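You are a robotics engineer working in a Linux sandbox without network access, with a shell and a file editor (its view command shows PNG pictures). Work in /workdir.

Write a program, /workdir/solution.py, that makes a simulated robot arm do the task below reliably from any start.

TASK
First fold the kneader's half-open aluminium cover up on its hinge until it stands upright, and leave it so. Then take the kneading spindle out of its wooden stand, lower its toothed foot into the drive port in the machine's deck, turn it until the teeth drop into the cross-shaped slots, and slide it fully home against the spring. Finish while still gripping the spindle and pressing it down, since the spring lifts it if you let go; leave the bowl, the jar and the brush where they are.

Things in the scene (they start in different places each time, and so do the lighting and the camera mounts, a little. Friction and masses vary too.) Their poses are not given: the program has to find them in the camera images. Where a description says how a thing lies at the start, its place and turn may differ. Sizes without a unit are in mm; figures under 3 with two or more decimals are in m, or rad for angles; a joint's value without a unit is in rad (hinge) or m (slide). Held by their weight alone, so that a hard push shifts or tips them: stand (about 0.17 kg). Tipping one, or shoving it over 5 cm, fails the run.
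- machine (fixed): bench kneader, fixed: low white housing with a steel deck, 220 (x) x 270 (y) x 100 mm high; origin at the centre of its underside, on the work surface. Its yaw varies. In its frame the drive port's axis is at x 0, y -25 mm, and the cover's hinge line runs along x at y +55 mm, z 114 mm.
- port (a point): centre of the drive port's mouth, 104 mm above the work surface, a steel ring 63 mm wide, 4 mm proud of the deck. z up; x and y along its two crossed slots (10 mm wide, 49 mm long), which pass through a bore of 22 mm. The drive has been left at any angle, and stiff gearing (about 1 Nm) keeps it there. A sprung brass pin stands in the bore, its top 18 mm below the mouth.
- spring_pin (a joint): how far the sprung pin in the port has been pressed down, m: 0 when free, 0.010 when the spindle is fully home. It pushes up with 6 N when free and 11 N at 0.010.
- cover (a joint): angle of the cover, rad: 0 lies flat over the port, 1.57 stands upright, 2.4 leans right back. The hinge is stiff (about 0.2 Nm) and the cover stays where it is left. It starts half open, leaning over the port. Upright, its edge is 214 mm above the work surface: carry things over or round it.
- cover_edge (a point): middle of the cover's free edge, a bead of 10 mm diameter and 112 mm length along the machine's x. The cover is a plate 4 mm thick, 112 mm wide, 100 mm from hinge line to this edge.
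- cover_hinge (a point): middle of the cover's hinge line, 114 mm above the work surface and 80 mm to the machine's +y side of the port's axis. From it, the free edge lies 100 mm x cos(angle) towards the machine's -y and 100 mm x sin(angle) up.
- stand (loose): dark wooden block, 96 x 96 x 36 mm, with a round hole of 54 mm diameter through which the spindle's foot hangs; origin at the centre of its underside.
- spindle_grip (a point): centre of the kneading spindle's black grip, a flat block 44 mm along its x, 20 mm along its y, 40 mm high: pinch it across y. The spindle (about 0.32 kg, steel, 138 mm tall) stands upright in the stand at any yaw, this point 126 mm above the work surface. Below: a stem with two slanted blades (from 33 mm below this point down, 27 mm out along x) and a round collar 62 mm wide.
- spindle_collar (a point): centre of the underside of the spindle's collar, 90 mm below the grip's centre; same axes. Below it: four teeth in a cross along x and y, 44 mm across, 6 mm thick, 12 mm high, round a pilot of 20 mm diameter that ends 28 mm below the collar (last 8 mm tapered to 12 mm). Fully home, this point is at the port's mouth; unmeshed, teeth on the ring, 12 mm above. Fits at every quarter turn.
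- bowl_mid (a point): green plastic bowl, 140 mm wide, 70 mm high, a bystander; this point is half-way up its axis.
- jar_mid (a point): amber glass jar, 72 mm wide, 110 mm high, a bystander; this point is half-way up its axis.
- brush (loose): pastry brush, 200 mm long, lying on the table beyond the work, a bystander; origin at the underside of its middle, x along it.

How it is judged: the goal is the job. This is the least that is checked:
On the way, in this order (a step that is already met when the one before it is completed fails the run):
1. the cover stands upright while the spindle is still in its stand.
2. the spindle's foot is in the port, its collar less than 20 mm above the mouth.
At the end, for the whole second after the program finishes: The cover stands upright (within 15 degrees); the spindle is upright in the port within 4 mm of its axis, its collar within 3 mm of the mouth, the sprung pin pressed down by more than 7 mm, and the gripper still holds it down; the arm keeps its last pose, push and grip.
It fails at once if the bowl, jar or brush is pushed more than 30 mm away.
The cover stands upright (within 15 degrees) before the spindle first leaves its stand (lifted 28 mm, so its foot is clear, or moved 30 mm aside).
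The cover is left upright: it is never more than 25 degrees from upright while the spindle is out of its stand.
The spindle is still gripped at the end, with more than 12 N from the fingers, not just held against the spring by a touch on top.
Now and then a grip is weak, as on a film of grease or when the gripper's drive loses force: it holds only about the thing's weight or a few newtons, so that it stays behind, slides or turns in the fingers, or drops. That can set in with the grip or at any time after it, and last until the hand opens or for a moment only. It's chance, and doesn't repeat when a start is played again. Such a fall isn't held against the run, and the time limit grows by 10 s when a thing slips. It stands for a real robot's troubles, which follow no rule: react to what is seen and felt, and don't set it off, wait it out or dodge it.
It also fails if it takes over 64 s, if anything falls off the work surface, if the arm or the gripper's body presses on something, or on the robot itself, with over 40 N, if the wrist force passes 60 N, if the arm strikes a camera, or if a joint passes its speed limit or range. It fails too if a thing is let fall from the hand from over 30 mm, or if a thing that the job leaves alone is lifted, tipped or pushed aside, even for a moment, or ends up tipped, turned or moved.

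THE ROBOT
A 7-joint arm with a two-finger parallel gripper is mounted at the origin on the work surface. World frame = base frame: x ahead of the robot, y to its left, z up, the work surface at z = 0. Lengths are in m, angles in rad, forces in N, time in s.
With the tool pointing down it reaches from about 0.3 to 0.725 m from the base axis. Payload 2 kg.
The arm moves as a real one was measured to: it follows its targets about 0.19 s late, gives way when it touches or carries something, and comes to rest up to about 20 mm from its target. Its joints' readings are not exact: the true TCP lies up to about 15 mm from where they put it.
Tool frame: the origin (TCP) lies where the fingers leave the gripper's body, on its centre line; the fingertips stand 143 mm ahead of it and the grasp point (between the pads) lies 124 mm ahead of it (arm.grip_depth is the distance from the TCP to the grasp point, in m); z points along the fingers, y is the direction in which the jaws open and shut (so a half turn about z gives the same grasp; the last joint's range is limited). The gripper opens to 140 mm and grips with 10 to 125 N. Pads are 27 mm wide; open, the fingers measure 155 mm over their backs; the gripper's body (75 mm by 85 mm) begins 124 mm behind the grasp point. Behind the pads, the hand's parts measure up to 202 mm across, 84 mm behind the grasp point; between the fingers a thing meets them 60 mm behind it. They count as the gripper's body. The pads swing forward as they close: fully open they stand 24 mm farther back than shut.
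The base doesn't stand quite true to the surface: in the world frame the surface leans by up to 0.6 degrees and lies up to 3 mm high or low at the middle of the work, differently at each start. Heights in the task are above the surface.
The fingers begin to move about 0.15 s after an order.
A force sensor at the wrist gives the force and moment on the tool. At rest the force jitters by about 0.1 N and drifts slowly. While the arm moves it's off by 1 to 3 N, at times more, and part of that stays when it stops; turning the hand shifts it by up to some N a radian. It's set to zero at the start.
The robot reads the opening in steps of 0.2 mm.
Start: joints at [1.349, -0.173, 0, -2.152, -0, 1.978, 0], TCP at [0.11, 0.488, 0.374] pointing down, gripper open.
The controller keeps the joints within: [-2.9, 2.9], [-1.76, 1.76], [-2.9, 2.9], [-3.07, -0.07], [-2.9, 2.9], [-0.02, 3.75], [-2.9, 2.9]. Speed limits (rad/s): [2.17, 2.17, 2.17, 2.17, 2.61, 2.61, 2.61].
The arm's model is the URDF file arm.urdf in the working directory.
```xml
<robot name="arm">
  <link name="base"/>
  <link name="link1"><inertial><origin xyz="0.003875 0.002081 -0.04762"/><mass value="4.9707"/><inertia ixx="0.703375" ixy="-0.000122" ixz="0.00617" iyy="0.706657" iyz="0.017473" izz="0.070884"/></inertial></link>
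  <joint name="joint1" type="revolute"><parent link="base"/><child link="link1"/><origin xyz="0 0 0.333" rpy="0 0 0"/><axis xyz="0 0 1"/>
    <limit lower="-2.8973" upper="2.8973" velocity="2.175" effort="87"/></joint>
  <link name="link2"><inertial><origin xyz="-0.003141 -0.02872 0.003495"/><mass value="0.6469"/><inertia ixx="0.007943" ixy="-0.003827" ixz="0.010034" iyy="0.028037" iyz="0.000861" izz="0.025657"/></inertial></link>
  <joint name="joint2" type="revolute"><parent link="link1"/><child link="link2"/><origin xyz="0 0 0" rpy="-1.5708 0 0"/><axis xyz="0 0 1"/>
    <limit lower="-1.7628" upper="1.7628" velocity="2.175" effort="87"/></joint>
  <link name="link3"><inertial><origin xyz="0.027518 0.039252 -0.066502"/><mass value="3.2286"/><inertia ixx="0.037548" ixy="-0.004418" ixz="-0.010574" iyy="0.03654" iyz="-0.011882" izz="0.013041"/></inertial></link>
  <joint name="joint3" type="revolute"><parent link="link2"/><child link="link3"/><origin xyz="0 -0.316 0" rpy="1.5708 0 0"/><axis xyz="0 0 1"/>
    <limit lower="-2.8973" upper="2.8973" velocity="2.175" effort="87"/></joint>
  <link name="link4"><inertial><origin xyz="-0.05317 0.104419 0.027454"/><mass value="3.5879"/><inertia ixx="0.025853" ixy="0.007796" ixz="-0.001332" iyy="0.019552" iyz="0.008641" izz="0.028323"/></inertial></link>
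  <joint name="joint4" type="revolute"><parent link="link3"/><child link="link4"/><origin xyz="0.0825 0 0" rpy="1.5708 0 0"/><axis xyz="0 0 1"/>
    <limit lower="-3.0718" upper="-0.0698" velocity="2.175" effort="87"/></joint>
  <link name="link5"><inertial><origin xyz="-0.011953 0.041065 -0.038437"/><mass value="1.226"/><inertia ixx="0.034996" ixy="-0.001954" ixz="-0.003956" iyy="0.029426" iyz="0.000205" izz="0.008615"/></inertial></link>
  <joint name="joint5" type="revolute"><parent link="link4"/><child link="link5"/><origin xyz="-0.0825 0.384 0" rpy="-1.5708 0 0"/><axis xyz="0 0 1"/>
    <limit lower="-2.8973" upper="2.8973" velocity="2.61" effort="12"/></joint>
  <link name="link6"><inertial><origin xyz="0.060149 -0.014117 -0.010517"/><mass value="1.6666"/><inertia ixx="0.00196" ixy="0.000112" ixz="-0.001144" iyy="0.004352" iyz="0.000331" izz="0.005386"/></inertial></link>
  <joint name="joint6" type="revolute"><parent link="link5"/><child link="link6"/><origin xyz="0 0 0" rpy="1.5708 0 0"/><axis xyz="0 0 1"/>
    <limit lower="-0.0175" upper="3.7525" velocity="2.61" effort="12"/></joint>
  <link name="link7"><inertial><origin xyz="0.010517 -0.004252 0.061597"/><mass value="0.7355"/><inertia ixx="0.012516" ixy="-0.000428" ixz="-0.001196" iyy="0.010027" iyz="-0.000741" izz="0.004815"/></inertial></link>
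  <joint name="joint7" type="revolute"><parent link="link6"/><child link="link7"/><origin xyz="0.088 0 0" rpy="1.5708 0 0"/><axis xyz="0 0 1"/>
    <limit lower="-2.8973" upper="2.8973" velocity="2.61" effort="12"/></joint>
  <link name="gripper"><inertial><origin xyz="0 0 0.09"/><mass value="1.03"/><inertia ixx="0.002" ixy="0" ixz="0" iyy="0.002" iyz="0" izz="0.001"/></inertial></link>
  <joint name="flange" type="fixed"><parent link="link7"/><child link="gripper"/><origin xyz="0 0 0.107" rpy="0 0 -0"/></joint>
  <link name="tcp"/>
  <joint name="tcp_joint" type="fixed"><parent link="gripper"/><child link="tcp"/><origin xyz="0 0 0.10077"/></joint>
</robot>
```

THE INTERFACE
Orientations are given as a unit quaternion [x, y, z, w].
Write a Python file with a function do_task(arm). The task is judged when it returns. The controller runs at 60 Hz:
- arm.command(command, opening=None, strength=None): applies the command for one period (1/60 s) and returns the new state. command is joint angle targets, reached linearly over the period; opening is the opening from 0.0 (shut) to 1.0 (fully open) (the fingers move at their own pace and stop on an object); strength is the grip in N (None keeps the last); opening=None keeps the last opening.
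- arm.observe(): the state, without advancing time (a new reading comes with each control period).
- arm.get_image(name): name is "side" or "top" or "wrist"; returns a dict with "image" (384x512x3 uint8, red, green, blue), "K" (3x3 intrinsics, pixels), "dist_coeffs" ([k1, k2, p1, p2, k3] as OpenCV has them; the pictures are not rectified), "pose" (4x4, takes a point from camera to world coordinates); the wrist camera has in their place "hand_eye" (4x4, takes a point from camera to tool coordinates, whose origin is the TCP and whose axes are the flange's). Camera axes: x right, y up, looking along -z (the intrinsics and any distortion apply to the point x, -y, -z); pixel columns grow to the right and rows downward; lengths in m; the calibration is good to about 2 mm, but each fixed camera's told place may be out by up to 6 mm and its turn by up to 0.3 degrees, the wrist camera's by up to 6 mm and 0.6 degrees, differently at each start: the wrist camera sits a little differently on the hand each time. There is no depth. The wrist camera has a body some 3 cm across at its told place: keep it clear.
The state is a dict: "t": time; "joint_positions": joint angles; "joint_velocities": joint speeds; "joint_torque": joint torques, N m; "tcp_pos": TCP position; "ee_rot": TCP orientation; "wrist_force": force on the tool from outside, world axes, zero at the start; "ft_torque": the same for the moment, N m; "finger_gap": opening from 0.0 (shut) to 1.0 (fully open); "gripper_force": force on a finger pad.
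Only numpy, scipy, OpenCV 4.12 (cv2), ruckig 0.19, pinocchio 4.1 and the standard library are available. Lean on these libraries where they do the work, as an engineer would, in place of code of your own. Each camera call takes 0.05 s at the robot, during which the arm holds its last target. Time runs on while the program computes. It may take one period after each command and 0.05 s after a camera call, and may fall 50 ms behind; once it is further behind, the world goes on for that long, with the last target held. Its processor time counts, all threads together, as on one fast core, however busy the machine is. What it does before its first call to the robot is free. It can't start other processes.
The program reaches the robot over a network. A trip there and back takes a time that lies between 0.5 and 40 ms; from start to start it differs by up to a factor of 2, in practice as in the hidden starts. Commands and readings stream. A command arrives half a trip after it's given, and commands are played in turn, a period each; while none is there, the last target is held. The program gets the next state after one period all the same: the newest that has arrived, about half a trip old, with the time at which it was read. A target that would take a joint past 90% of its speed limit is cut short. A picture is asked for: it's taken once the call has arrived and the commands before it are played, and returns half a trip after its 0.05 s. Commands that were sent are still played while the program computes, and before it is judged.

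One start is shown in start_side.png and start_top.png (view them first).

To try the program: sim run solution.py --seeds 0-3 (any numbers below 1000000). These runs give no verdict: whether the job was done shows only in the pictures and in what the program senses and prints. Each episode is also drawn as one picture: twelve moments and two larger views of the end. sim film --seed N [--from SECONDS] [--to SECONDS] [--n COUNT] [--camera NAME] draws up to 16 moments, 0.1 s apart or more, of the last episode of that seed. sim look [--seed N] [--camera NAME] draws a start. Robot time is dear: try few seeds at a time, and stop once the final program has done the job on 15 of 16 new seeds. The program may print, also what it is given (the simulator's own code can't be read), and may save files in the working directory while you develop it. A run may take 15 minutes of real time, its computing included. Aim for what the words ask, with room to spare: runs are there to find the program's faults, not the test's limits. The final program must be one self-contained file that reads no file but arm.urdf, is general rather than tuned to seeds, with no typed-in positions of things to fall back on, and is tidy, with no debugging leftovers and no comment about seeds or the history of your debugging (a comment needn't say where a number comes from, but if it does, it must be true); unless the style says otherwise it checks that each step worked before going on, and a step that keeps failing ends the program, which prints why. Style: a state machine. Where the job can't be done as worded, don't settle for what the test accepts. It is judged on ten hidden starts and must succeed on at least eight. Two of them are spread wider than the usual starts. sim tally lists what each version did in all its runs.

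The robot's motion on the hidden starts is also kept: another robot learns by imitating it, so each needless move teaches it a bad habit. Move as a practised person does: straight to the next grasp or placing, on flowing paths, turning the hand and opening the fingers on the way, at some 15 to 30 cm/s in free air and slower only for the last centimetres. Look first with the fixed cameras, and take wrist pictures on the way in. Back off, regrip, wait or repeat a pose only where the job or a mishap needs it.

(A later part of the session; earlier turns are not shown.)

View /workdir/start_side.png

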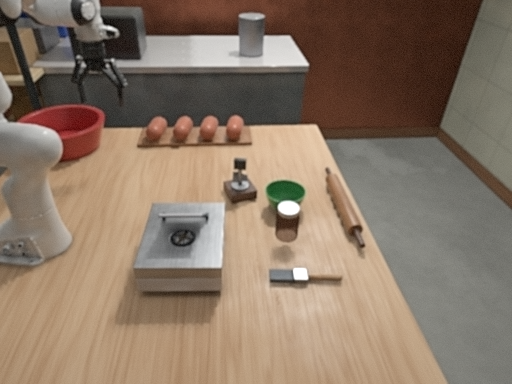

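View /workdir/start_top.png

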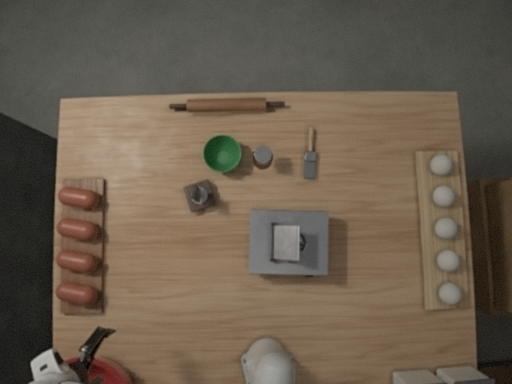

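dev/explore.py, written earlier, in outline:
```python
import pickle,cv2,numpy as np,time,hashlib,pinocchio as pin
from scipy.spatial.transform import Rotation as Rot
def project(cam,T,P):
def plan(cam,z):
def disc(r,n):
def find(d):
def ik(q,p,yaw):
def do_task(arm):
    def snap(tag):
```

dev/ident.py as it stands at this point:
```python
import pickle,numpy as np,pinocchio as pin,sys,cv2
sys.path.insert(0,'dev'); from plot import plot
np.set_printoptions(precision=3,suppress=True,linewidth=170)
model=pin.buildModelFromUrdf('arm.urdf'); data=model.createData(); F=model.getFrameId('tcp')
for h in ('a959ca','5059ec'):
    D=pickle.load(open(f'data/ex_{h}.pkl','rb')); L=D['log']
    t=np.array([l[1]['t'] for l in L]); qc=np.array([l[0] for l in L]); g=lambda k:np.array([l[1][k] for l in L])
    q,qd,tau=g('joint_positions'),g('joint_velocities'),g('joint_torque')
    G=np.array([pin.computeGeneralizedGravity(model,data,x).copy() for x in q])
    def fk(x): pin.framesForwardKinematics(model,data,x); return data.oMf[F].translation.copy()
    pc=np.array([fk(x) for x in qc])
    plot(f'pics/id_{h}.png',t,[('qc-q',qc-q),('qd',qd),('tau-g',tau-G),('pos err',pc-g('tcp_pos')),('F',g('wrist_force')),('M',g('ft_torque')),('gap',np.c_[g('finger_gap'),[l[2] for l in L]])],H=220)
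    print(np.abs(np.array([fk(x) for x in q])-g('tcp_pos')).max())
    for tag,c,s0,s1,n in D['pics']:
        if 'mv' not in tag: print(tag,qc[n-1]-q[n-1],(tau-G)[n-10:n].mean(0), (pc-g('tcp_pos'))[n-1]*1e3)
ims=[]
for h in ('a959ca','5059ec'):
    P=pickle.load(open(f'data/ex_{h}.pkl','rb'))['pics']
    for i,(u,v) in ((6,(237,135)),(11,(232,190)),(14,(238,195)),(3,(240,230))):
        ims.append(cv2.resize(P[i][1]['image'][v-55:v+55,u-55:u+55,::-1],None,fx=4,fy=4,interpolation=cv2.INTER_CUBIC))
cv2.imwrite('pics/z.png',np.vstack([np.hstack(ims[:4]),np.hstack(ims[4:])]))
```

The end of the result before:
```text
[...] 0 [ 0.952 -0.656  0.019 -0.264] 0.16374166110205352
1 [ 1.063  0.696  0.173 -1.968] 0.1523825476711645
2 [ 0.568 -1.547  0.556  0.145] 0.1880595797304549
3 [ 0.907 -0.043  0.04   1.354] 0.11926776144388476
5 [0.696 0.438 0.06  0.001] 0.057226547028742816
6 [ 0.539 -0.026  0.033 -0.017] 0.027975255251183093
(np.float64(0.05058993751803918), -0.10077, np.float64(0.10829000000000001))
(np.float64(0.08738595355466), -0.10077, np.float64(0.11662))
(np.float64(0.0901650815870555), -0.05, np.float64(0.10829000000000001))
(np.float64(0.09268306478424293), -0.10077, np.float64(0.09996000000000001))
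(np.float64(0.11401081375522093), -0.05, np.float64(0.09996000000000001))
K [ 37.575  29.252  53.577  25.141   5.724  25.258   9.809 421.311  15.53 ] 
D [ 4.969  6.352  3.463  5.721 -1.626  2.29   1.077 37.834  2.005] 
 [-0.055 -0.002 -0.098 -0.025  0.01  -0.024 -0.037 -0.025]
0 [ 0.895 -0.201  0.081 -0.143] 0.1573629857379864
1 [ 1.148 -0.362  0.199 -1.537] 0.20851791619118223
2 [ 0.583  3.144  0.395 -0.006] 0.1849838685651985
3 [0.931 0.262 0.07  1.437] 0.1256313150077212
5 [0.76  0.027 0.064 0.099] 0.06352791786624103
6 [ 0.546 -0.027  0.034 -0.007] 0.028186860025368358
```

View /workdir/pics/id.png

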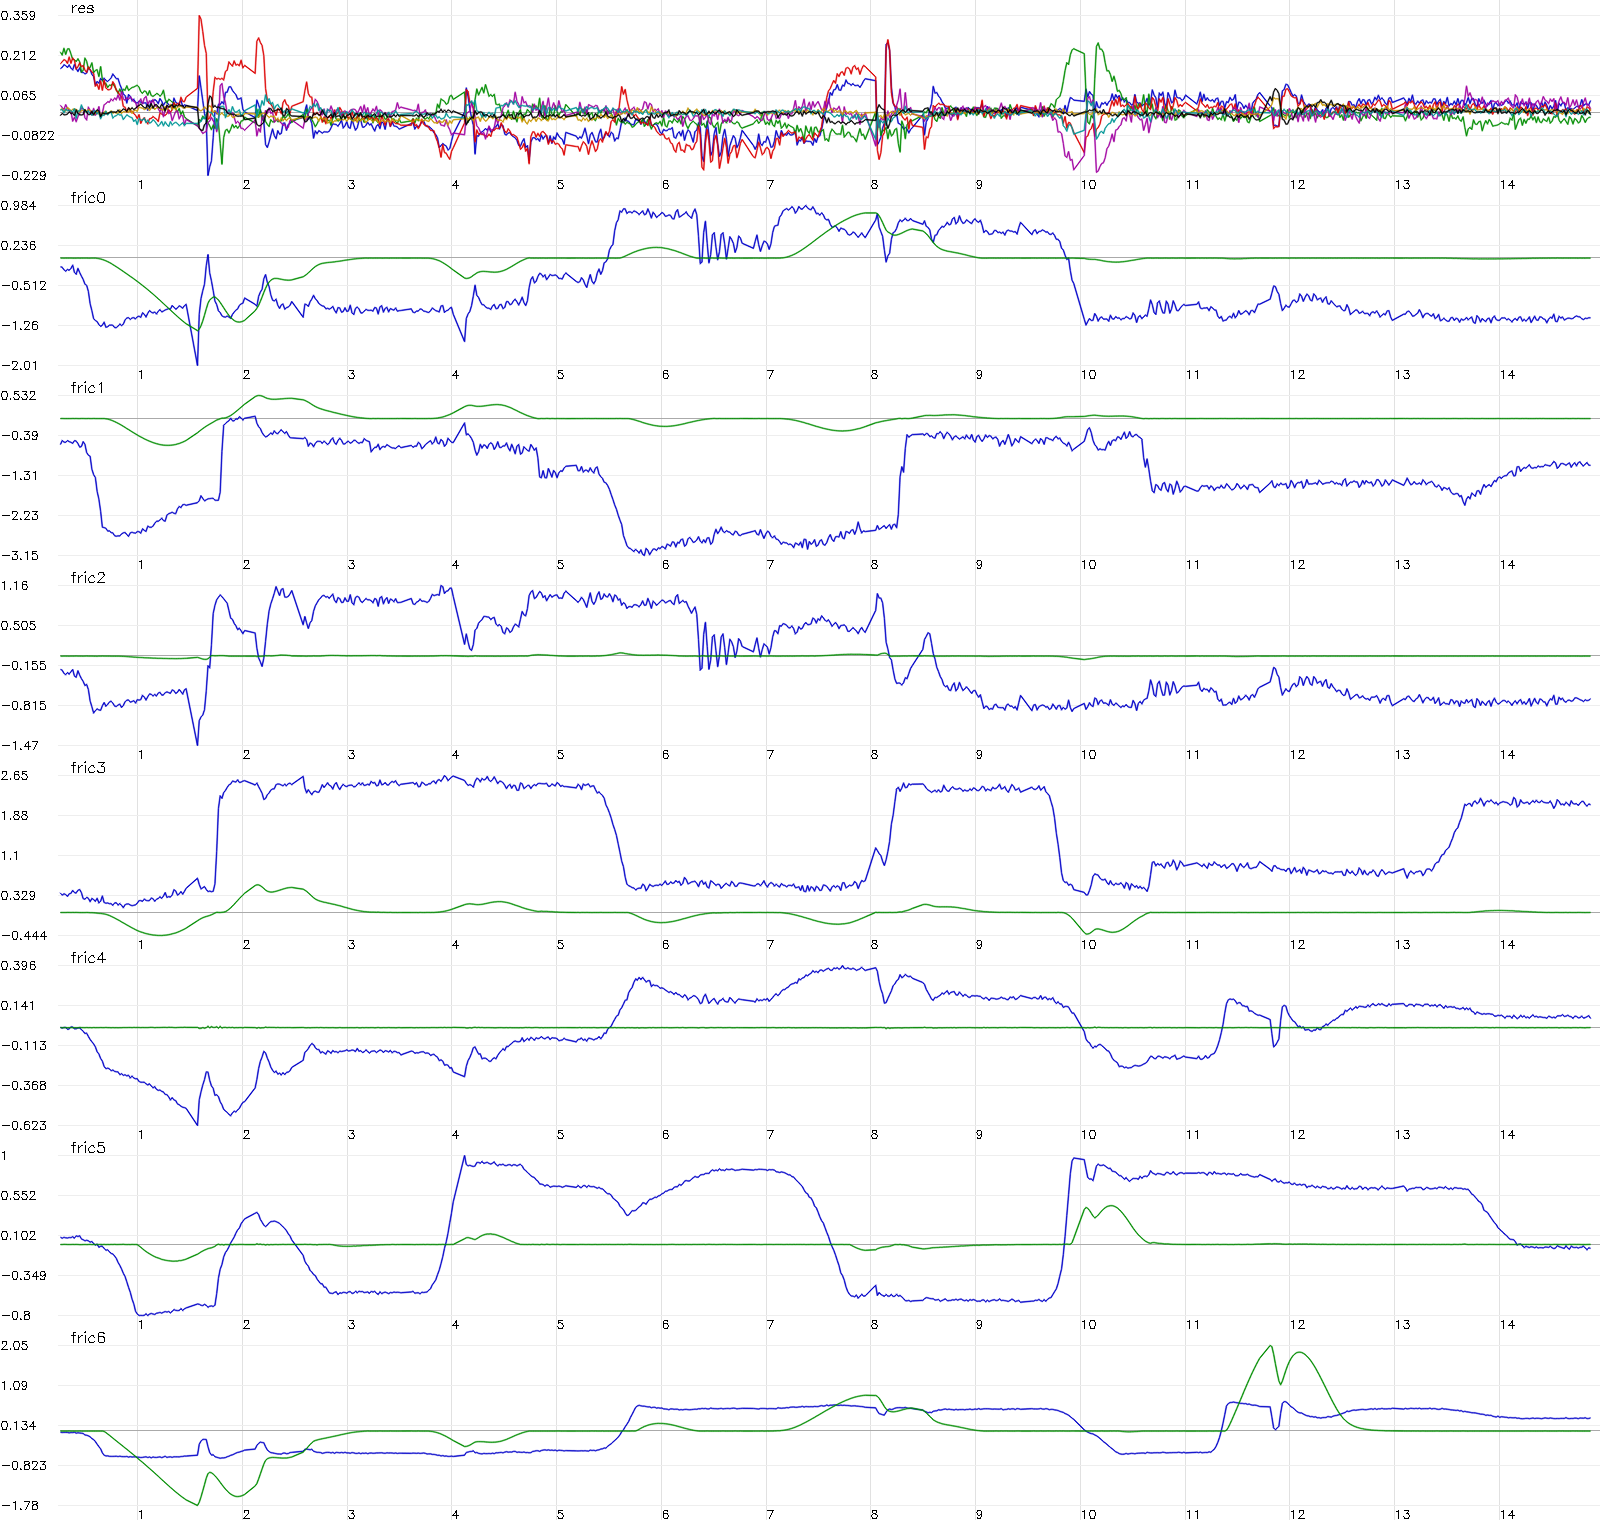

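```bash
cd /workdir; python - <<'E'
import pickle,cv2,numpy as np,sys
sys.path.insert(0,'dev'); from explore import project
T=[]
for s in range(8):
    c=pickle.load(open(f'data/s{s}.pkl','rb'))['wrist']; row=[]
    print(c['hand_eye'][:3,3].round(4))
    for sg,u0 in ((1,70),(-1,330)):
        im=cv2.resize(c['image'][200:290,u0:u0+90,::-1],None,fx=5,fy=5,interpolation=cv2.INTER_CUBIC)
        P=np.array([[-.0135,.07,.119],[.0135,.07,.119],[-.0135,.077,.119],[-.0135,.077,.08],[.0135,.07,.08]])*[1,sg,1]
        for p in project(c,c['hand_eye'],P): cv2.circle(im,tuple(np.int32((p-[u0,200]+.5)*5)),3,(0,255,0),-1)
        row.append(im)
    T.append(np.hstack(row))
cv2.imwrite('pics/z.png',np.vstack([np.hstack(T[i:i+2]) for i in range(0,8,2)]))
E
```

View /workdir/pics/z.png

```text
[-0.085  -0.0113 -0.0821]
[-0.085  -0.0114 -0.0821]
[-0.085  -0.0114 -0.082 ]
[-0.085  -0.0113 -0.0821]
[-0.085  -0.0114 -0.0821]
[-0.085  -0.0113 -0.082 ]
[-0.085  -0.0114 -0.0821]
[-0.085  -0.0114 -0.0821]
```

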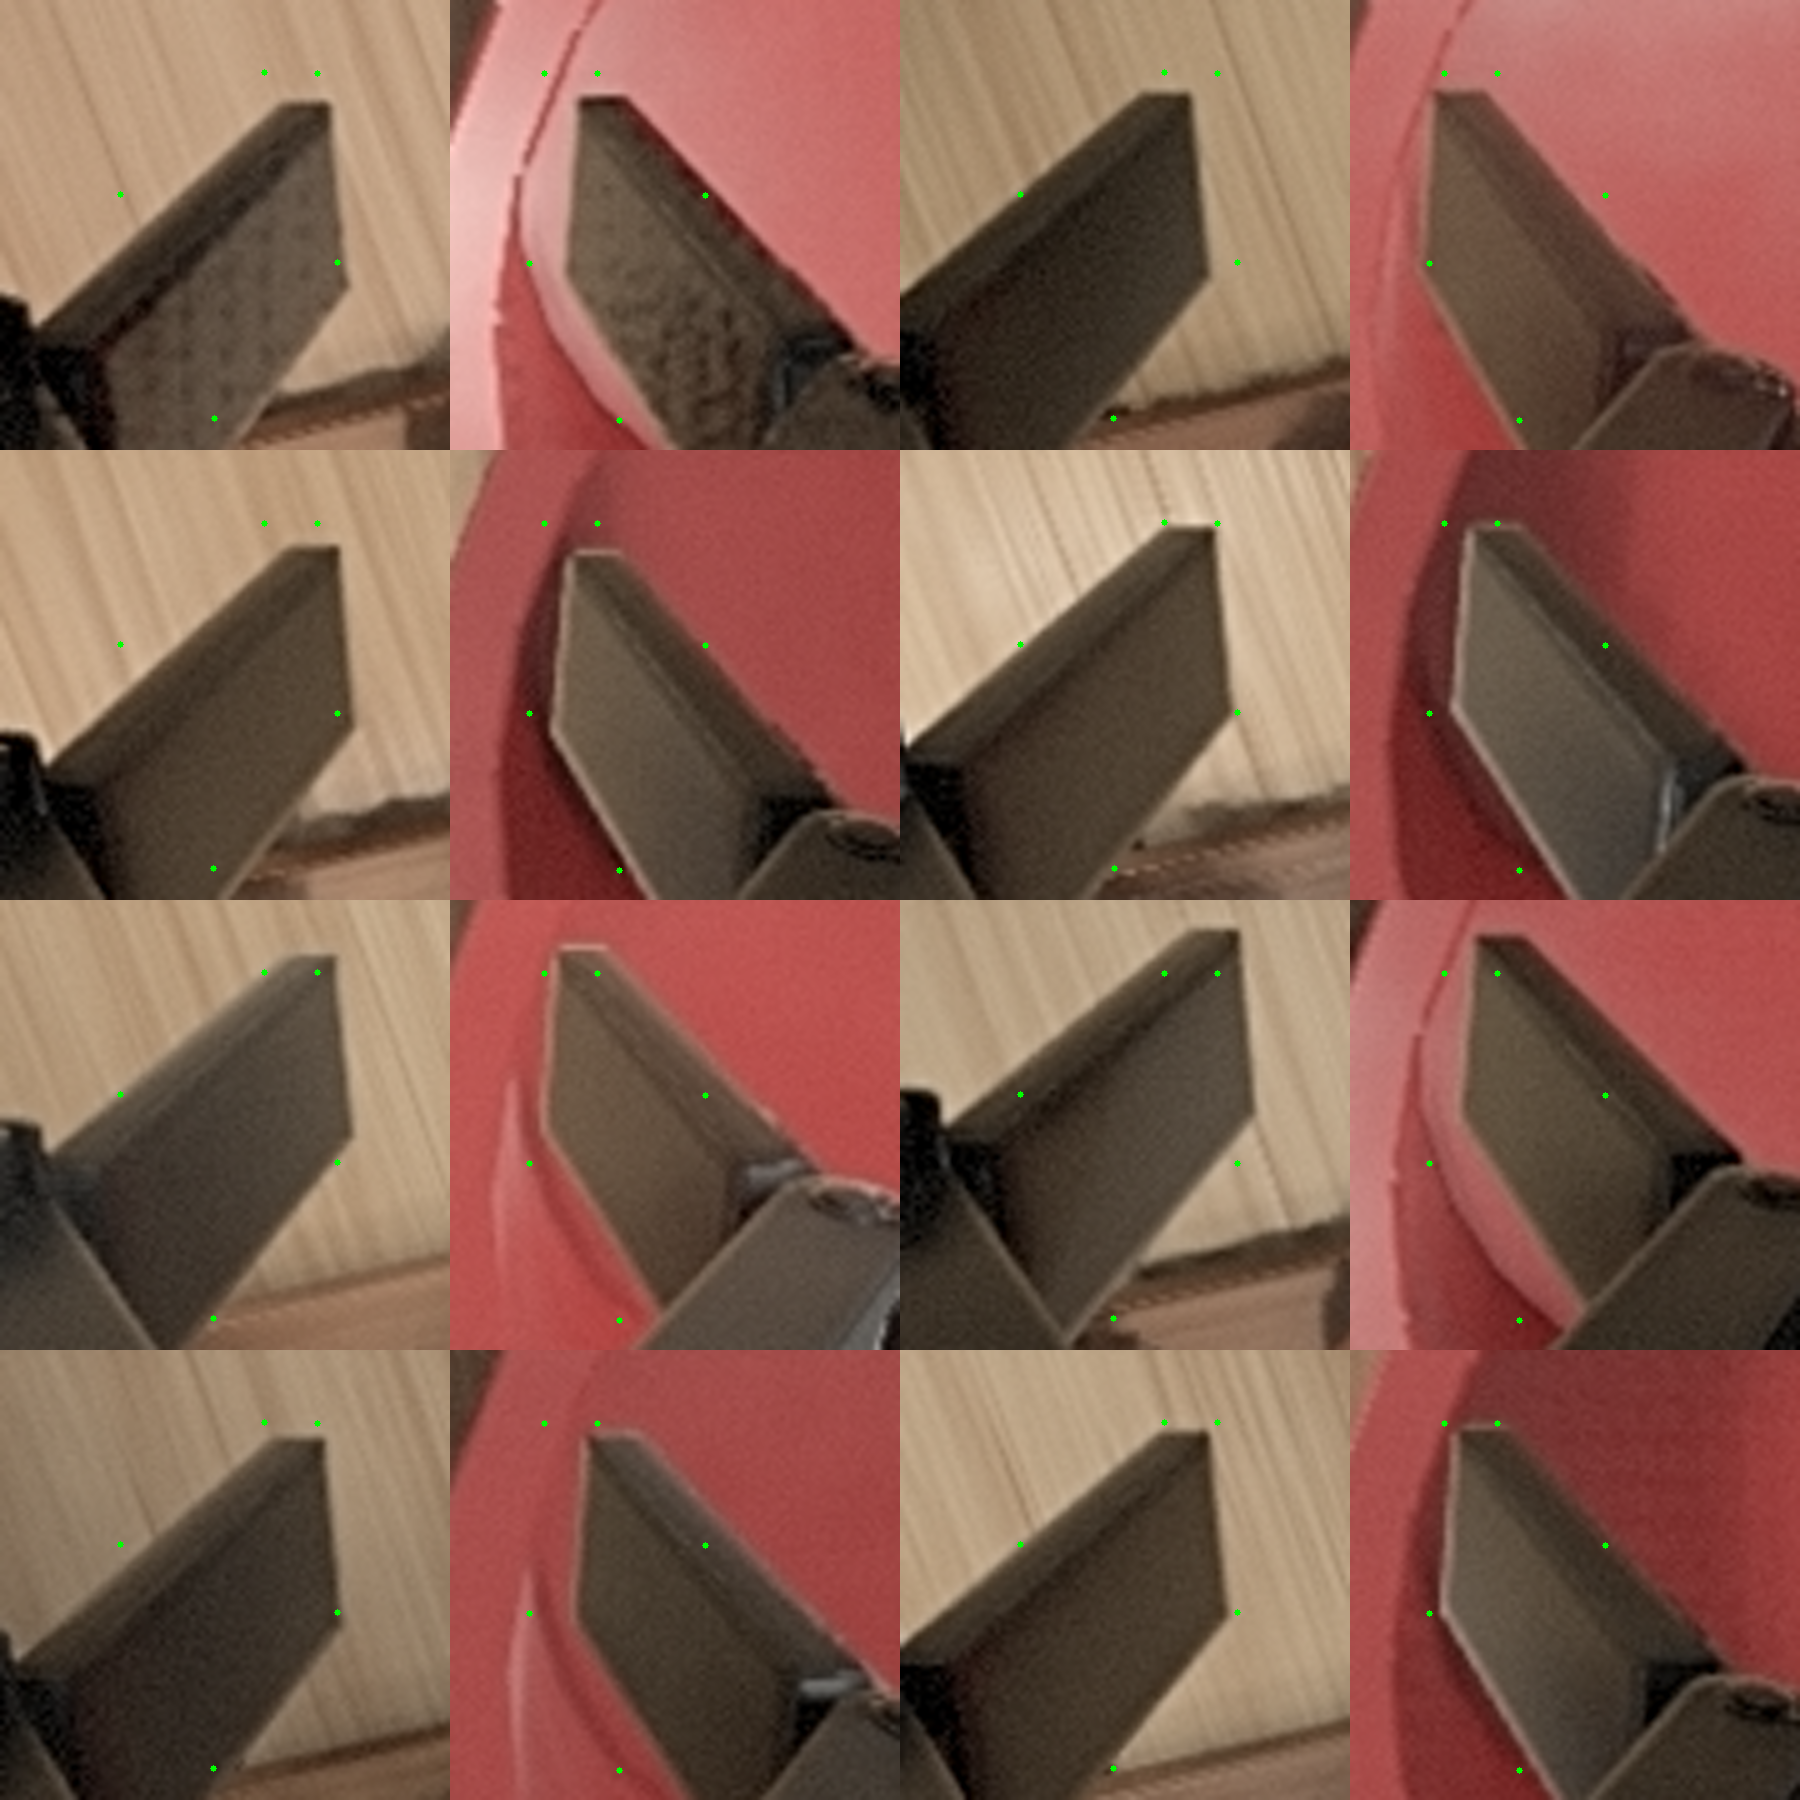

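```bash
cd /workdir; cat > dev/vis.py <<'E'
import cv2
import numpy as np
from scipy.optimize import least_squares
from scipy.spatial.transform import Rotation

cv2.setNumThreads(1)
UP = np.array([0.0, 0.0, 1.0])
DECK_SIZE, DECK_HEIGHT = (0.220, 0.270), 0.100
PORT = np.array([0.0, -0.025, 0.104])
HINGE = np.array([0.0, 0.055, 0.114])
COVER_LENGTH, COVER_WIDTH, BEAD_RADIUS = 0.100, 0.112, 0.005
STAND_SIZE, STAND_HEIGHT = 0.096, 0.036
GRIP_SIZE = np.array([0.044, 0.020, 0.040])
COLLAR_DROP, COLLAR_RADIUS, COLLAR_THICKNESS, PILOT_LENGTH = 0.090, 0.031, 0.005, 0.028
TIP_SHUT, TIP_OPEN, PAD_WIDTH, PAD_THICKNESS, MAX_GAP = 0.143, 0.119, 0.027, 0.0065, 0.140


def wrap(angle, period=2 * np.pi):
    return (angle + period / 2) % period - period / 2


def frame(pose):
    """4x4 matrix of a pose (x, y, z, yaw, pitch, roll); missing angles are zero."""
    angles = np.zeros(3)
    angles[:len(pose) - 3] = pose[3:6]
    matrix = np.eye(4)
    matrix[:3, :3] = pin.rpy.rpyToMatrix(*angles[::-1])
    matrix[:3, 3] = pose[:3]
    return matrix
import pinocchio as pin

def apply(matrix, points):
    return np.asarray(points) @ matrix[:3, :3].T + matrix[:3, 3]


def lines(corners, count, margin=0.1):
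    """Edge elements along a polyline: pairs of points a millimetre apart."""
    corners = np.asarray(corners, float)
    parts = []
    for a, b, n in zip(corners, corners[1:], np.broadcast_to(count, len(corners) - 1)):
        points = a + np.linspace(margin, 1 - margin, n)[:, None] * (b - a)
        parts.append(np.stack([points, points + 0.001 * (b - a) / np.linalg.norm(b - a)], 1))
    return np.concatenate(parts)


def rectangle(width, length, z, count):
    x, y = width / 2, length / 2
    return lines([(x, y, z), (-x, y, z), (-x, -y, z), (x, -y, z), (x, y, z)], count)


def circle(radius, z, count):
    angle = np.linspace(0, 2 * np.pi, count, endpoint=False)[:, None] + [0, 0.03]
    return np.stack([radius * np.cos(angle), radius * np.sin(angle), np.full_like(angle, z)], -1)


class Picture:
    """An image with its camera model; `hidden` tells which world points something blocks."""

    def __init__(self, shot, pose, hidden=None):
        self.rgb, self.K, self.dist = shot["image"], shot["K"], shot["dist_coeffs"]
        self.eye = pose[:3, 3]
        self.to_camera = np.diag([1.0, -1.0, -1.0, 1.0]) @ np.linalg.inv(pose)
        self.hidden = hidden
        log = cv2.LUT(self.rgb, np.log(np.arange(256, dtype=np.float32) + 20))
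        tones = cv2.transform(log, np.array([[1 / 3, 1 / 3, 1 / 3], [1.5, 0, -1.5]]))
        self.tones = cv2.GaussianBlur(tones, (0, 0), 0.7)  # brightness and warmth

    def project(self, points):
        local = apply(self.to_camera, points)
        pixels = cv2.projectPoints(local.reshape(-1, 3), np.zeros(3), np.zeros(3), self.K, self.dist)[0]
        return pixels.reshape(local.shape[:-1] + (2,))

    def plan_view(self, image, plane, size, step):
        """`image` redrawn on the xy plane of the frame `plane`, centred on its origin."""
        grid = np.array([[step, 0, -step * (size[0] - 1) / 2], [0, step, -step * (size[1] - 1) / 2],
                         [0, 0, 0], [0, 0, 1]])
        homography = (self.to_camera @ plane @ grid)[:3]
        maps = cv2.initUndistortRectifyMap(self.K, self.dist, np.linalg.inv(homography), np.eye(3),
                                           size, cv2.CV_32FC1)
        return cv2.remap(image, *maps, cv2.INTER_LINEAR, borderMode=cv2.BORDER_REPLICATE)

    def edges(self, elements):
        """Pixels and normals of edge elements, and which of them are in sight."""
        ends = self.project(elements)
        along = ends[:, 1] - ends[:, 0]
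        normal = along[:, ::-1] * [1, -1] / (np.linalg.norm(along, axis=1, keepdims=True) + 1e-9)
        seen = np.all((ends[:, 0] > 4) & (ends[:, 0] < np.array(self.rgb.shape[1::-1]) - 5), axis=1)
        if self.hidden:
            seen &= ~self.hidden(self.eye, elements[:, 0])
        return ends[:, 0], normal, seen

    def contrast(self, pixels, normal):
        """Change of tone across pixels (n, m, 2) along their normals (n, 2)."""
        a, b = (cv2.remap(self.tones, (pixels + side * normal[:, None]).astype(np.float32), None,
                          cv2.INTER_LINEAR, borderMode=cv2.BORDER_REPLICATE) for side in (0.8, -0.8))
        return np.hypot(a[..., 0] - b[..., 0], a[..., 1] - b[..., 1])

    def match(self, elements, reach, step=1.0):
        """Best score (0..1) of the outline shifted by up to `reach` pixels, and that shift in the world."""
        pixels, normal, seen = self.edges(elements)
        if seen.sum() < 6:
            return 0.0, np.zeros(3)
        span = np.arange(-reach, reach + 0.01, step)
        shifts = np.stack(np.meshgrid(span, span), -1).reshape(-1, 2)
        contrast = self.contrast(pixels[seen, None] + shifts, normal[seen])
        score = np.mean(contrast / (contrast + 0.12), axis=0)
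        probe = self.project(elements[seen, 0].mean(0) + 0.001 * np.eye(3) * [1, 1, 0])
        per_metre = (probe[:2] - probe[2]).T / 0.001
        return score.max(), np.append(np.linalg.solve(per_metre, shifts[score.argmax()]), 0.0)

    def fit(self, outline, guess, spread, reaches):
        """Fit the parameters of `outline` to the image's edges, with a prior of width `spread`.

        Returns them and the share of the outline in sight that lies on an edge."""
        guess, spread = np.asarray(guess, float), np.asarray(spread, float)
        change = np.zeros(len(guess))
        for reach in reaches:
            pixels, normal, seen = self.edges(outline(guess + spread * change))
            if seen.sum() < 12:
                return guess, 0.0
            pixels, normal = pixels[seen], normal[seen]
            span = np.arange(-reach, reach + 0.01, 0.25)
            contrast = self.contrast(pixels[:, None] + span[:, None] * normal[:, None], normal)
            best = np.argmax(contrast * (1 - 0.4 * (span / reach) ** 2), axis=1)
            strength = contrast[np.arange(len(best)), best]
            weight = strength / (strength + 0.08)
            nudged = np.array([outline(guess + spread * (change + d))[seen, 0] for d in 0.01 * np.eye(len(guess))])
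            jacobian = np.sum((self.project(nudged) - pixels) * normal, -1).T / 0.01
            wanted = span[best] + jacobian @ change
            for scale in np.geomspace(reach, 0.25 * reach, 5):
                miss = jacobian @ change - wanted
                weighted = jacobian.T * weight / (1 + (miss / scale) ** 2) ** 2
                change = np.linalg.solve(weighted @ jacobian + np.eye(len(guess)), weighted @ wanted)
        self.dbg=(pixels+span[best,None]*normal,(np.abs(miss) < 1.0) & (strength > 0.05))
        return guess + spread * change, np.mean((np.abs(miss) < 1.0) & (strength > 0.05))


DECK_EDGES = rectangle(*DECK_SIZE, DECK_HEIGHT, 24)
RING_EDGES = circle(0.0315, 0.0, 32) + PORT
STAND_EDGES = rectangle(STAND_SIZE, STAND_SIZE, STAND_HEIGHT, 12)
COLLAR_EDGES = circle(COLLAR_RADIUS, COLLAR_THICKNESS - COLLAR_DROP, 40)
GRIP_TOP_EDGES = rectangle(*GRIP_SIZE[:2], GRIP_SIZE[2] / 2, (12, 6, 12, 6))
PAD_EDGES = lines([(-PAD_WIDTH / 2, PAD_THICKNESS, -0.035), (-PAD_WIDTH / 2, PAD_THICKNESS, 0), (-PAD_WIDTH / 2, 0, 0),
                   (PAD_WIDTH / 2, 0, 0), (PAD_WIDTH / 2, 0, -0.025)], (10, 8, 12, 10), 0.15) + [0, MAX_GAP / 2, TIP_OPEN]


def cover_frame(machine, angle):
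    """Frame on the hinge line whose -y axis runs to the cover's free edge."""
    return frame(machine) @ frame([*HINGE, 0, 0, -angle])


def cover_edges(machine, angle, eye):
    """The cover's two sides and both flanks of its bead as seen from `eye`."""
    x, plate = COVER_WIDTH / 2, cover_frame(machine, angle)
    sight = apply(np.linalg.inv(plate), eye) + [0, COVER_LENGTH, 0]
    flank = BEAD_RADIUS * np.array([0, sight[2], -sight[1]]) / np.hypot(*sight[1:])
    bead = lines([(-x, -COVER_LENGTH, 0), (x, -COVER_LENGTH, 0)], 14, 0.04)
    side = lines([(x, -0.02, 0), (x, -COVER_LENGTH, 0)], 10, 0.05)
    return apply(plate, np.concatenate([bead + flank, bead - flank, side, side * [-1, 1, 1]]))


def calibrate_wrist(shot):
    """The wrist camera's place on the hand, corrected by the open pads seen in `shot`."""
    told = shot["hand_eye"]
    picture = Picture(shot, told)
    pads = np.concatenate([PAD_EDGES, PAD_EDGES * [1, -1, 1]])
    _, shift = picture.match(pads, 14)
    error, quality = picture.fit(lambda p: apply(frame(p), pads), [*shift, 0], [0.004, 0.004, 0.004, 0.006], (4, 2, 2))
    return np.linalg.inv(frame(error)) @ told, quality, error


def hand_shade(tool, gap, holding=False):
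    """Test for points that the fingers, and the spindle if held, hide from the wrist camera."""
    to_tool = np.linalg.inv(tool)

    def hidden(eye, points):
        eye, points = apply(to_tool, eye), apply(to_tool, points)

        def crossing(z):
            return (eye + (points - eye) * (z - eye[2]) / (points[:, 2:] - eye[2]))[:, :2].T

        x, y = crossing(TIP_SHUT - (TIP_SHUT - TIP_OPEN) * (gap / MAX_GAP) ** 2)
        past, aside = x + PAD_WIDTH / 2 + 0.003, np.abs(y) - gap / 2
        blocked = (past > 0) & (aside > -0.003) & (aside < 0.011 + 2.0 * past) | (past > 0.05)
        if holding:
            blocked |= (x > -0.036) & (np.abs(y) < 0.016)
            blocked |= np.hypot(*crossing(0.124 + COLLAR_DROP)) < COLLAR_RADIUS + 0.007
        return blocked

    return hidden


def cover_shade(machine, angle):
    to_plate = np.linalg.inv(cover_frame(machine, angle))

    def hidden(eye, points):
        eye, points = apply(to_plate, eye), apply(to_plate, points)
        share = eye[2] / (eye[2] - points[:, 2])
        x, y, _ = (eye + share[:, None] * (points - eye)).T
        return (share > 0) & (share < 1) & (np.abs(x) < COVER_WIDTH / 2 + 0.004) & (y < 0.01) & (y > -COVER_LENGTH - 0.012)

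    return hidden


def fit_machine(picture, guess, reach):
    edges = np.concatenate([DECK_EDGES, RING_EDGES])
    guess = np.array(guess, float)
    guess[:3] += picture.match(apply(frame(guess), edges), reach, 1.5)[1]
    return picture.fit(lambda p: apply(frame(p), edges), guess, [0.01, 0.01, 0.01, 0.03, 0.01, 0.01], (6, 3, 2))


def slot_angle(picture, machine):
    """World angle of the port's slots, and how clearly they show (0..1)."""
    step = 0.0005
    plane = frame([*apply(frame(machine), PORT), 0])
    view = picture.plan_view(picture.tones[..., 0], plane, (101, 101), step)
    x, y = (np.indices(view.shape)[::-1] - 50) * step
    band = (np.hypot(x, y) > 0.012) & (np.hypot(x, y) < 0.0215)
    points = np.stack([x[band], y[band], 0 * x[band]], -1)
    seen = ~picture.hidden(picture.eye, apply(plane, points)) if picture.hidden else np.ones(len(points), bool)
    if seen.mean() < 0.4: return 0,0
    angles = np.radians(np.arange(0, 90, 0.5))[:, None]
    x, y, tone = x[band][seen], y[band][seen], view[band][seen]
    off_slot = np.minimum(np.abs(x * np.cos(angles) + y * np.sin(angles)), np.abs(y * np.cos(angles) - x * np.sin(angles)))
    pattern = np.clip((off_slot - 0.005) / 0.001, -1, 1)
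    pattern -= pattern.mean(1, keepdims=True)
    tone = tone - tone.mean()
    score = pattern @ tone / (np.linalg.norm(pattern, axis=1) * np.linalg.norm(tone))
    return angles[score.argmax(), 0], score.max()
E
cat > dev/t1.py <<'E'
import sys,pickle,time; sys.path.insert(0,'dev')
from vis import *
from scipy.interpolate import CubicHermiteSpline
np.set_printoptions(precision=2,suppress=True,linewidth=170)
E=[]
for s in range(16):
    t=time.time(); _,q,e=calibrate_wrist(pickle.load(open(f'data/s{s}.pkl','rb'))['wrist']); print(s,e*1e3,round(q,2),round(time.time()-t,3)); E.append(e)
print(np.mean(E,0)*1e3,np.std(E,0)*1e3)
model=pin.buildModelFromUrdf('arm.urdf'); data=model.createData(); F=model.getFrameId('tcp')
def fk(q): pin.framesForwardKinematics(model,data,q); return data.oMf[F].homogeneous.copy()
def draw(pic,els,k=2):
    im=cv2.resize(pic.rgb[...,::-1],None,fx=k,fy=k,interpolation=cv2.INTER_CUBIC)
    px,_,seen=pic.edges(els)
    for p,s in zip(px,seen): cv2.circle(im,tuple(np.int32(((p+.5)*k-.5)*16)),20,(0,255,0) if s else (0,0,255),-1,cv2.LINE_AA,4)
    return im
ims=[]
for h in ('a959ca','5059ec'):
    D=pickle.load(open(f'data/ex_{h}.pkl','rb')); HE,_,_=calibrate_wrist(D['d']['wrist'])
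    top=Picture(D['d']['top'],D['d']['top']['pose']); side=Picture(D['d']['side'],D['d']['side']['pose'])
    m0,q=top.fit(lambda p:apply(frame(p),DECK_EDGES),[*D['m'][:2],0,D['m'][2]],[.01,.01,.001,.05],(3,2)); print('top',m0*1e3,q)
    A=np.arange(.3,1.9,.04); sc=np.array([[p.match(cover_edges(m0,a,p.eye),r)[0] for a in A] for p,r in((top,1),(side,3))]); print(A[sc.argmax(1)],A[sc.sum(0).argmax()]); ang=A[sc.sum(0).argmax()]
    for i,(tag,c,s0,s1,n) in enumerate(D['pics'][:8]):
        sp=CubicHermiteSpline([s0['t'],s1['t']],[s0['joint_positions'],s1['joint_positions']],[s0['joint_velocities'],s1['joint_velocities']])
        for back in ((0,.05) if 'mv' in tag else (0,)):
            T=fk(sp(s1['t']-back)); t=time.time()
            hs=hand_shade(T,s1['finger_gap']*.14); cs=cover_shade(m0,ang)
            pic=Picture(c,T@HE,lambda e,p:hs(e,p)|cs(e,p))
            m,q=fit_machine(pic,[*m0,0,0],18); t1=time.time()
            cs=cover_shade(m,ang)
            sl=slot_angle(pic,m);t2=time.time()
            pic.hidden=hs
            sc=[pic.match(cover_edges(m,a,pic.eye),1)[0] for a in A]; a=A[np.argmax(sc)]
            print(tag,back,apply(frame(m),PORT)*1e3,np.degrees(m[3:]),round(q,2),'slot',round(np.degrees(sl[0]),1),round(sl[1],2),'cover',round(a,2),round(max(sc),2),np.diff([t,t1,t2,time.time()])*1e3)
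        if i in(2,6): ims.append(draw(pic,np.concatenate([apply(frame(m),np.concatenate([DECK_EDGES,RING_EDGES])),cover_edges(m,a,pic.eye)])))
cv2.imwrite('pics/z.png',np.vstack([np.hstack(ims[:2]),np.hstack(ims[2:])]))
E
OMP_NUM_THREADS=1 python dev/t1.py
```

View /workdir/pics/z.png

```text
0 [ 4.39 -0.5   1.27 -4.7 ] 0.75 0.022
1 [ 1.19  2.05 -4.36 -2.13] 0.88 0.015
2 [ 3.01 -2.57 -0.88 -1.26] 0.89 0.016
3 [ 1.48  2.02  3.21 -3.77] 0.85 0.016
4 [ -2.61  -1.44   2.37 -11.43] 1.0 0.015
5 [-5.62 -3.53 -0.85  4.49] 0.75 0.016
6 [ 2.4  -0.15  0.49  1.31] 0.84 0.015
7 [-0.14 -0.04 -3.48 -2.99] 0.84 0.015
8 [ 0.2   0.33 -3.06 -1.62] 0.84 0.016
9 [ 1.27 -1.    4.44 -0.4 ] 0.9 0.017
10 [ 2.02  2.11 -0.67 -3.49] 0.89 0.017
11 [ 3.34 -3.94  0.09 -2.18] 0.95 0.016
12 [-0.06  2.73  1.78 -1.94] 0.89 0.017
13 [-1.63 -4.87 -4.35 -2.06] 0.89 0.017
14 [ 0.98 -2.59 -2.95 -7.71] 0.92 0.037
15 [-1.64  4.24 -5.89 -6.02] 0.99 0.089
[ 0.54 -0.45 -0.8  -2.87] [2.43 2.54 2.91 3.5 ]
top [ 521.61  239.7     0.26 -336.8 ] 0.9479166666666666
[1.42 0.82] 0.8199999999999998
overmv 0 [538.74 221.99 104.8 ] [-19.22  -0.03   0.04] 0.92 slot 71.5 0.12 cover 0.46 0.28 [ 144.3  1200.59   32.92]
overmv 0.05 [525.62 232.45  98.86] [-18.92   0.01  -0.  ] 0.93 slot 81.5 0.08 cover 0.5 0.26 [ 15.83 141.54  29.54]
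overmv 0 [541.59 215.74 104.06] [-18.25  -0.05   0.01] 0.54 slot 6.5 0.35 cover 1.34 0.39 [15.57 14.32 45.07]
overmv 0.05 [533.08 219.65 106.04] [-18.11   0.01   0.17] 0.66 slot 43.0 0.15 cover 0.74 0.37 [16.27 86.34 45.64]
overmv 0 [531.98 205.34  98.41] [-18.27  -0.07   0.02] 0.51 slot 39.5 0.72 cover 1.42 0.43 [15.39 10.93 44.52]
overmv 0.05 [529.07 215.51 119.51] [-18.62  -0.02   0.04] 0.88 slot 43.0 0.09 cover 0.74 0.42 [15.98 34.69 45.96]
over 0 [528.42 214.22 116.63] [-18.1    0.04   0.25] 0.76 slot 23.0 0.26 cover 0.74 0.46 [19.49 14.77 59.46]
frontmv 0 [521.46 194.63 111.9 ] [-18.07   0.13   0.47] 0.91 slot 25.5 0.74 cover 0.86 0.46 [20.98 15.51 59.08]
frontmv 0.05 [524.86 204.   115.63] [-18.04   0.07   0.45] 0.86 slot 25.5 0.77 cover 0.86 0.44 [24.38 17.55 58.41]
front 0 [521.69 208.15 116.49] [-18.08  -0.05   0.09] 0.89 slot 28.0 0.3 cover 0.3 0.23 [20.18 12.14 37.67]
back 0 [523.54 207.4  115.79] [-18.27  -0.19   0.25] 0.87 slot 30.5 0.69 cover 0.9 0.41 [ 23.47 661.39  50.96]
standmv 0 [535.09 232.11 110.16] [-19.18   0.04  -0.04] 0.26 slot 0.0 0 cover 0.3 0.0 [18.31  2.2  32.42]
standmv 0.05 [515.74 205.51 109.46] [-17.72  -0.03  -0.01] 1.0 slot 0.0 0 cover 0.3 0.0 [15.01  2.31 32.08]
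top [ 526.7  -118.98    0.03  315.65] 1.0
[1.66 0.62] 0.5799999999999998
overmv 0 [ 534.46 -142.74  104.03] [18.09  0.    0.  ] 0.0 slot 0.0 0 cover 0.3 0.0 [ 6.6   2.49 32.75]
overmv 0.05 [ 534.46 -142.74  104.03] [18.09  0.    0.  ] 0.0 slot 0.0 0 cover 0.3 0.0 [ 6.54  2.21 32.01]
overmv 0 [ 552.93 -122.65  113.08] [19.36 -0.06 -0.06] 0.41 slot 0.0 0 cover 0.66 0.22 [12.66  1.38 30.93]
overmv 0.05 [ 552.16 -144.48  109.76] [19.2  -0.03 -0.03] 0.95 slot 0.0 0 cover 1.82 0.21 [ 9.37  1.56 23.58]
overmv 0 [ 545.17 -124.85  106.35] [19.8  -0.    0.07] 0.7 slot 0.0 0 cover 1.14 0.26 [11.47  1.83 39.64]
overmv 0.05 [ 551.17 -156.83  105.  ] [19.46  0.05 -0.05] 0.87 slot 0.0 0 cover 0.7 0.44 [11.02  1.78 36.5 ]
over 0 [ 539.01 -133.77  105.69] [19.08  0.    0.09] 0.83 slot 0.0 0 cover 0.3 0.29 [10.23  1.42 34.57]
frontmv 0 [ 536.89 -140.33  101.9 ] [19.11  0.01  0.13] 0.58 slot 0.0 0 cover 0.42 0.28 [12.24  1.65 42.3 ]
frontmv 0.05 [ 536.93 -131.88  104.6 ] [19.1   0.01  0.12] 0.61 slot 0.0 0 cover 1.1 0.29 [11.55  1.38 34.44]
front 0 [ 543.04 -161.14  104.89] [19.33  0.04 -0.12] 0.79 slot 41.5 0.37 cover 0.74 0.57 [11.11 52.85 25.36]
back 0 [ 532.9  -123.2   105.01] [19.13 -0.    0.1 ] 0.59 slot 10.0 0.19 cover 0.9 0.3 [11.81  9.79 34.35]
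standmv 0 [ 546.77 -134.    106.27] [18.75  0.    0.01] 0.97 slot 0.0 0 cover 1.74 0.48 [ 9.28  1.61 21.05]
standmv 0.05 [ 552.22 -154.57  104.08] [18.75  0.    0.  ] 1.0 slot 0.0 0 cover 1.74 0.47 [10.33  1.78 21.52]
```

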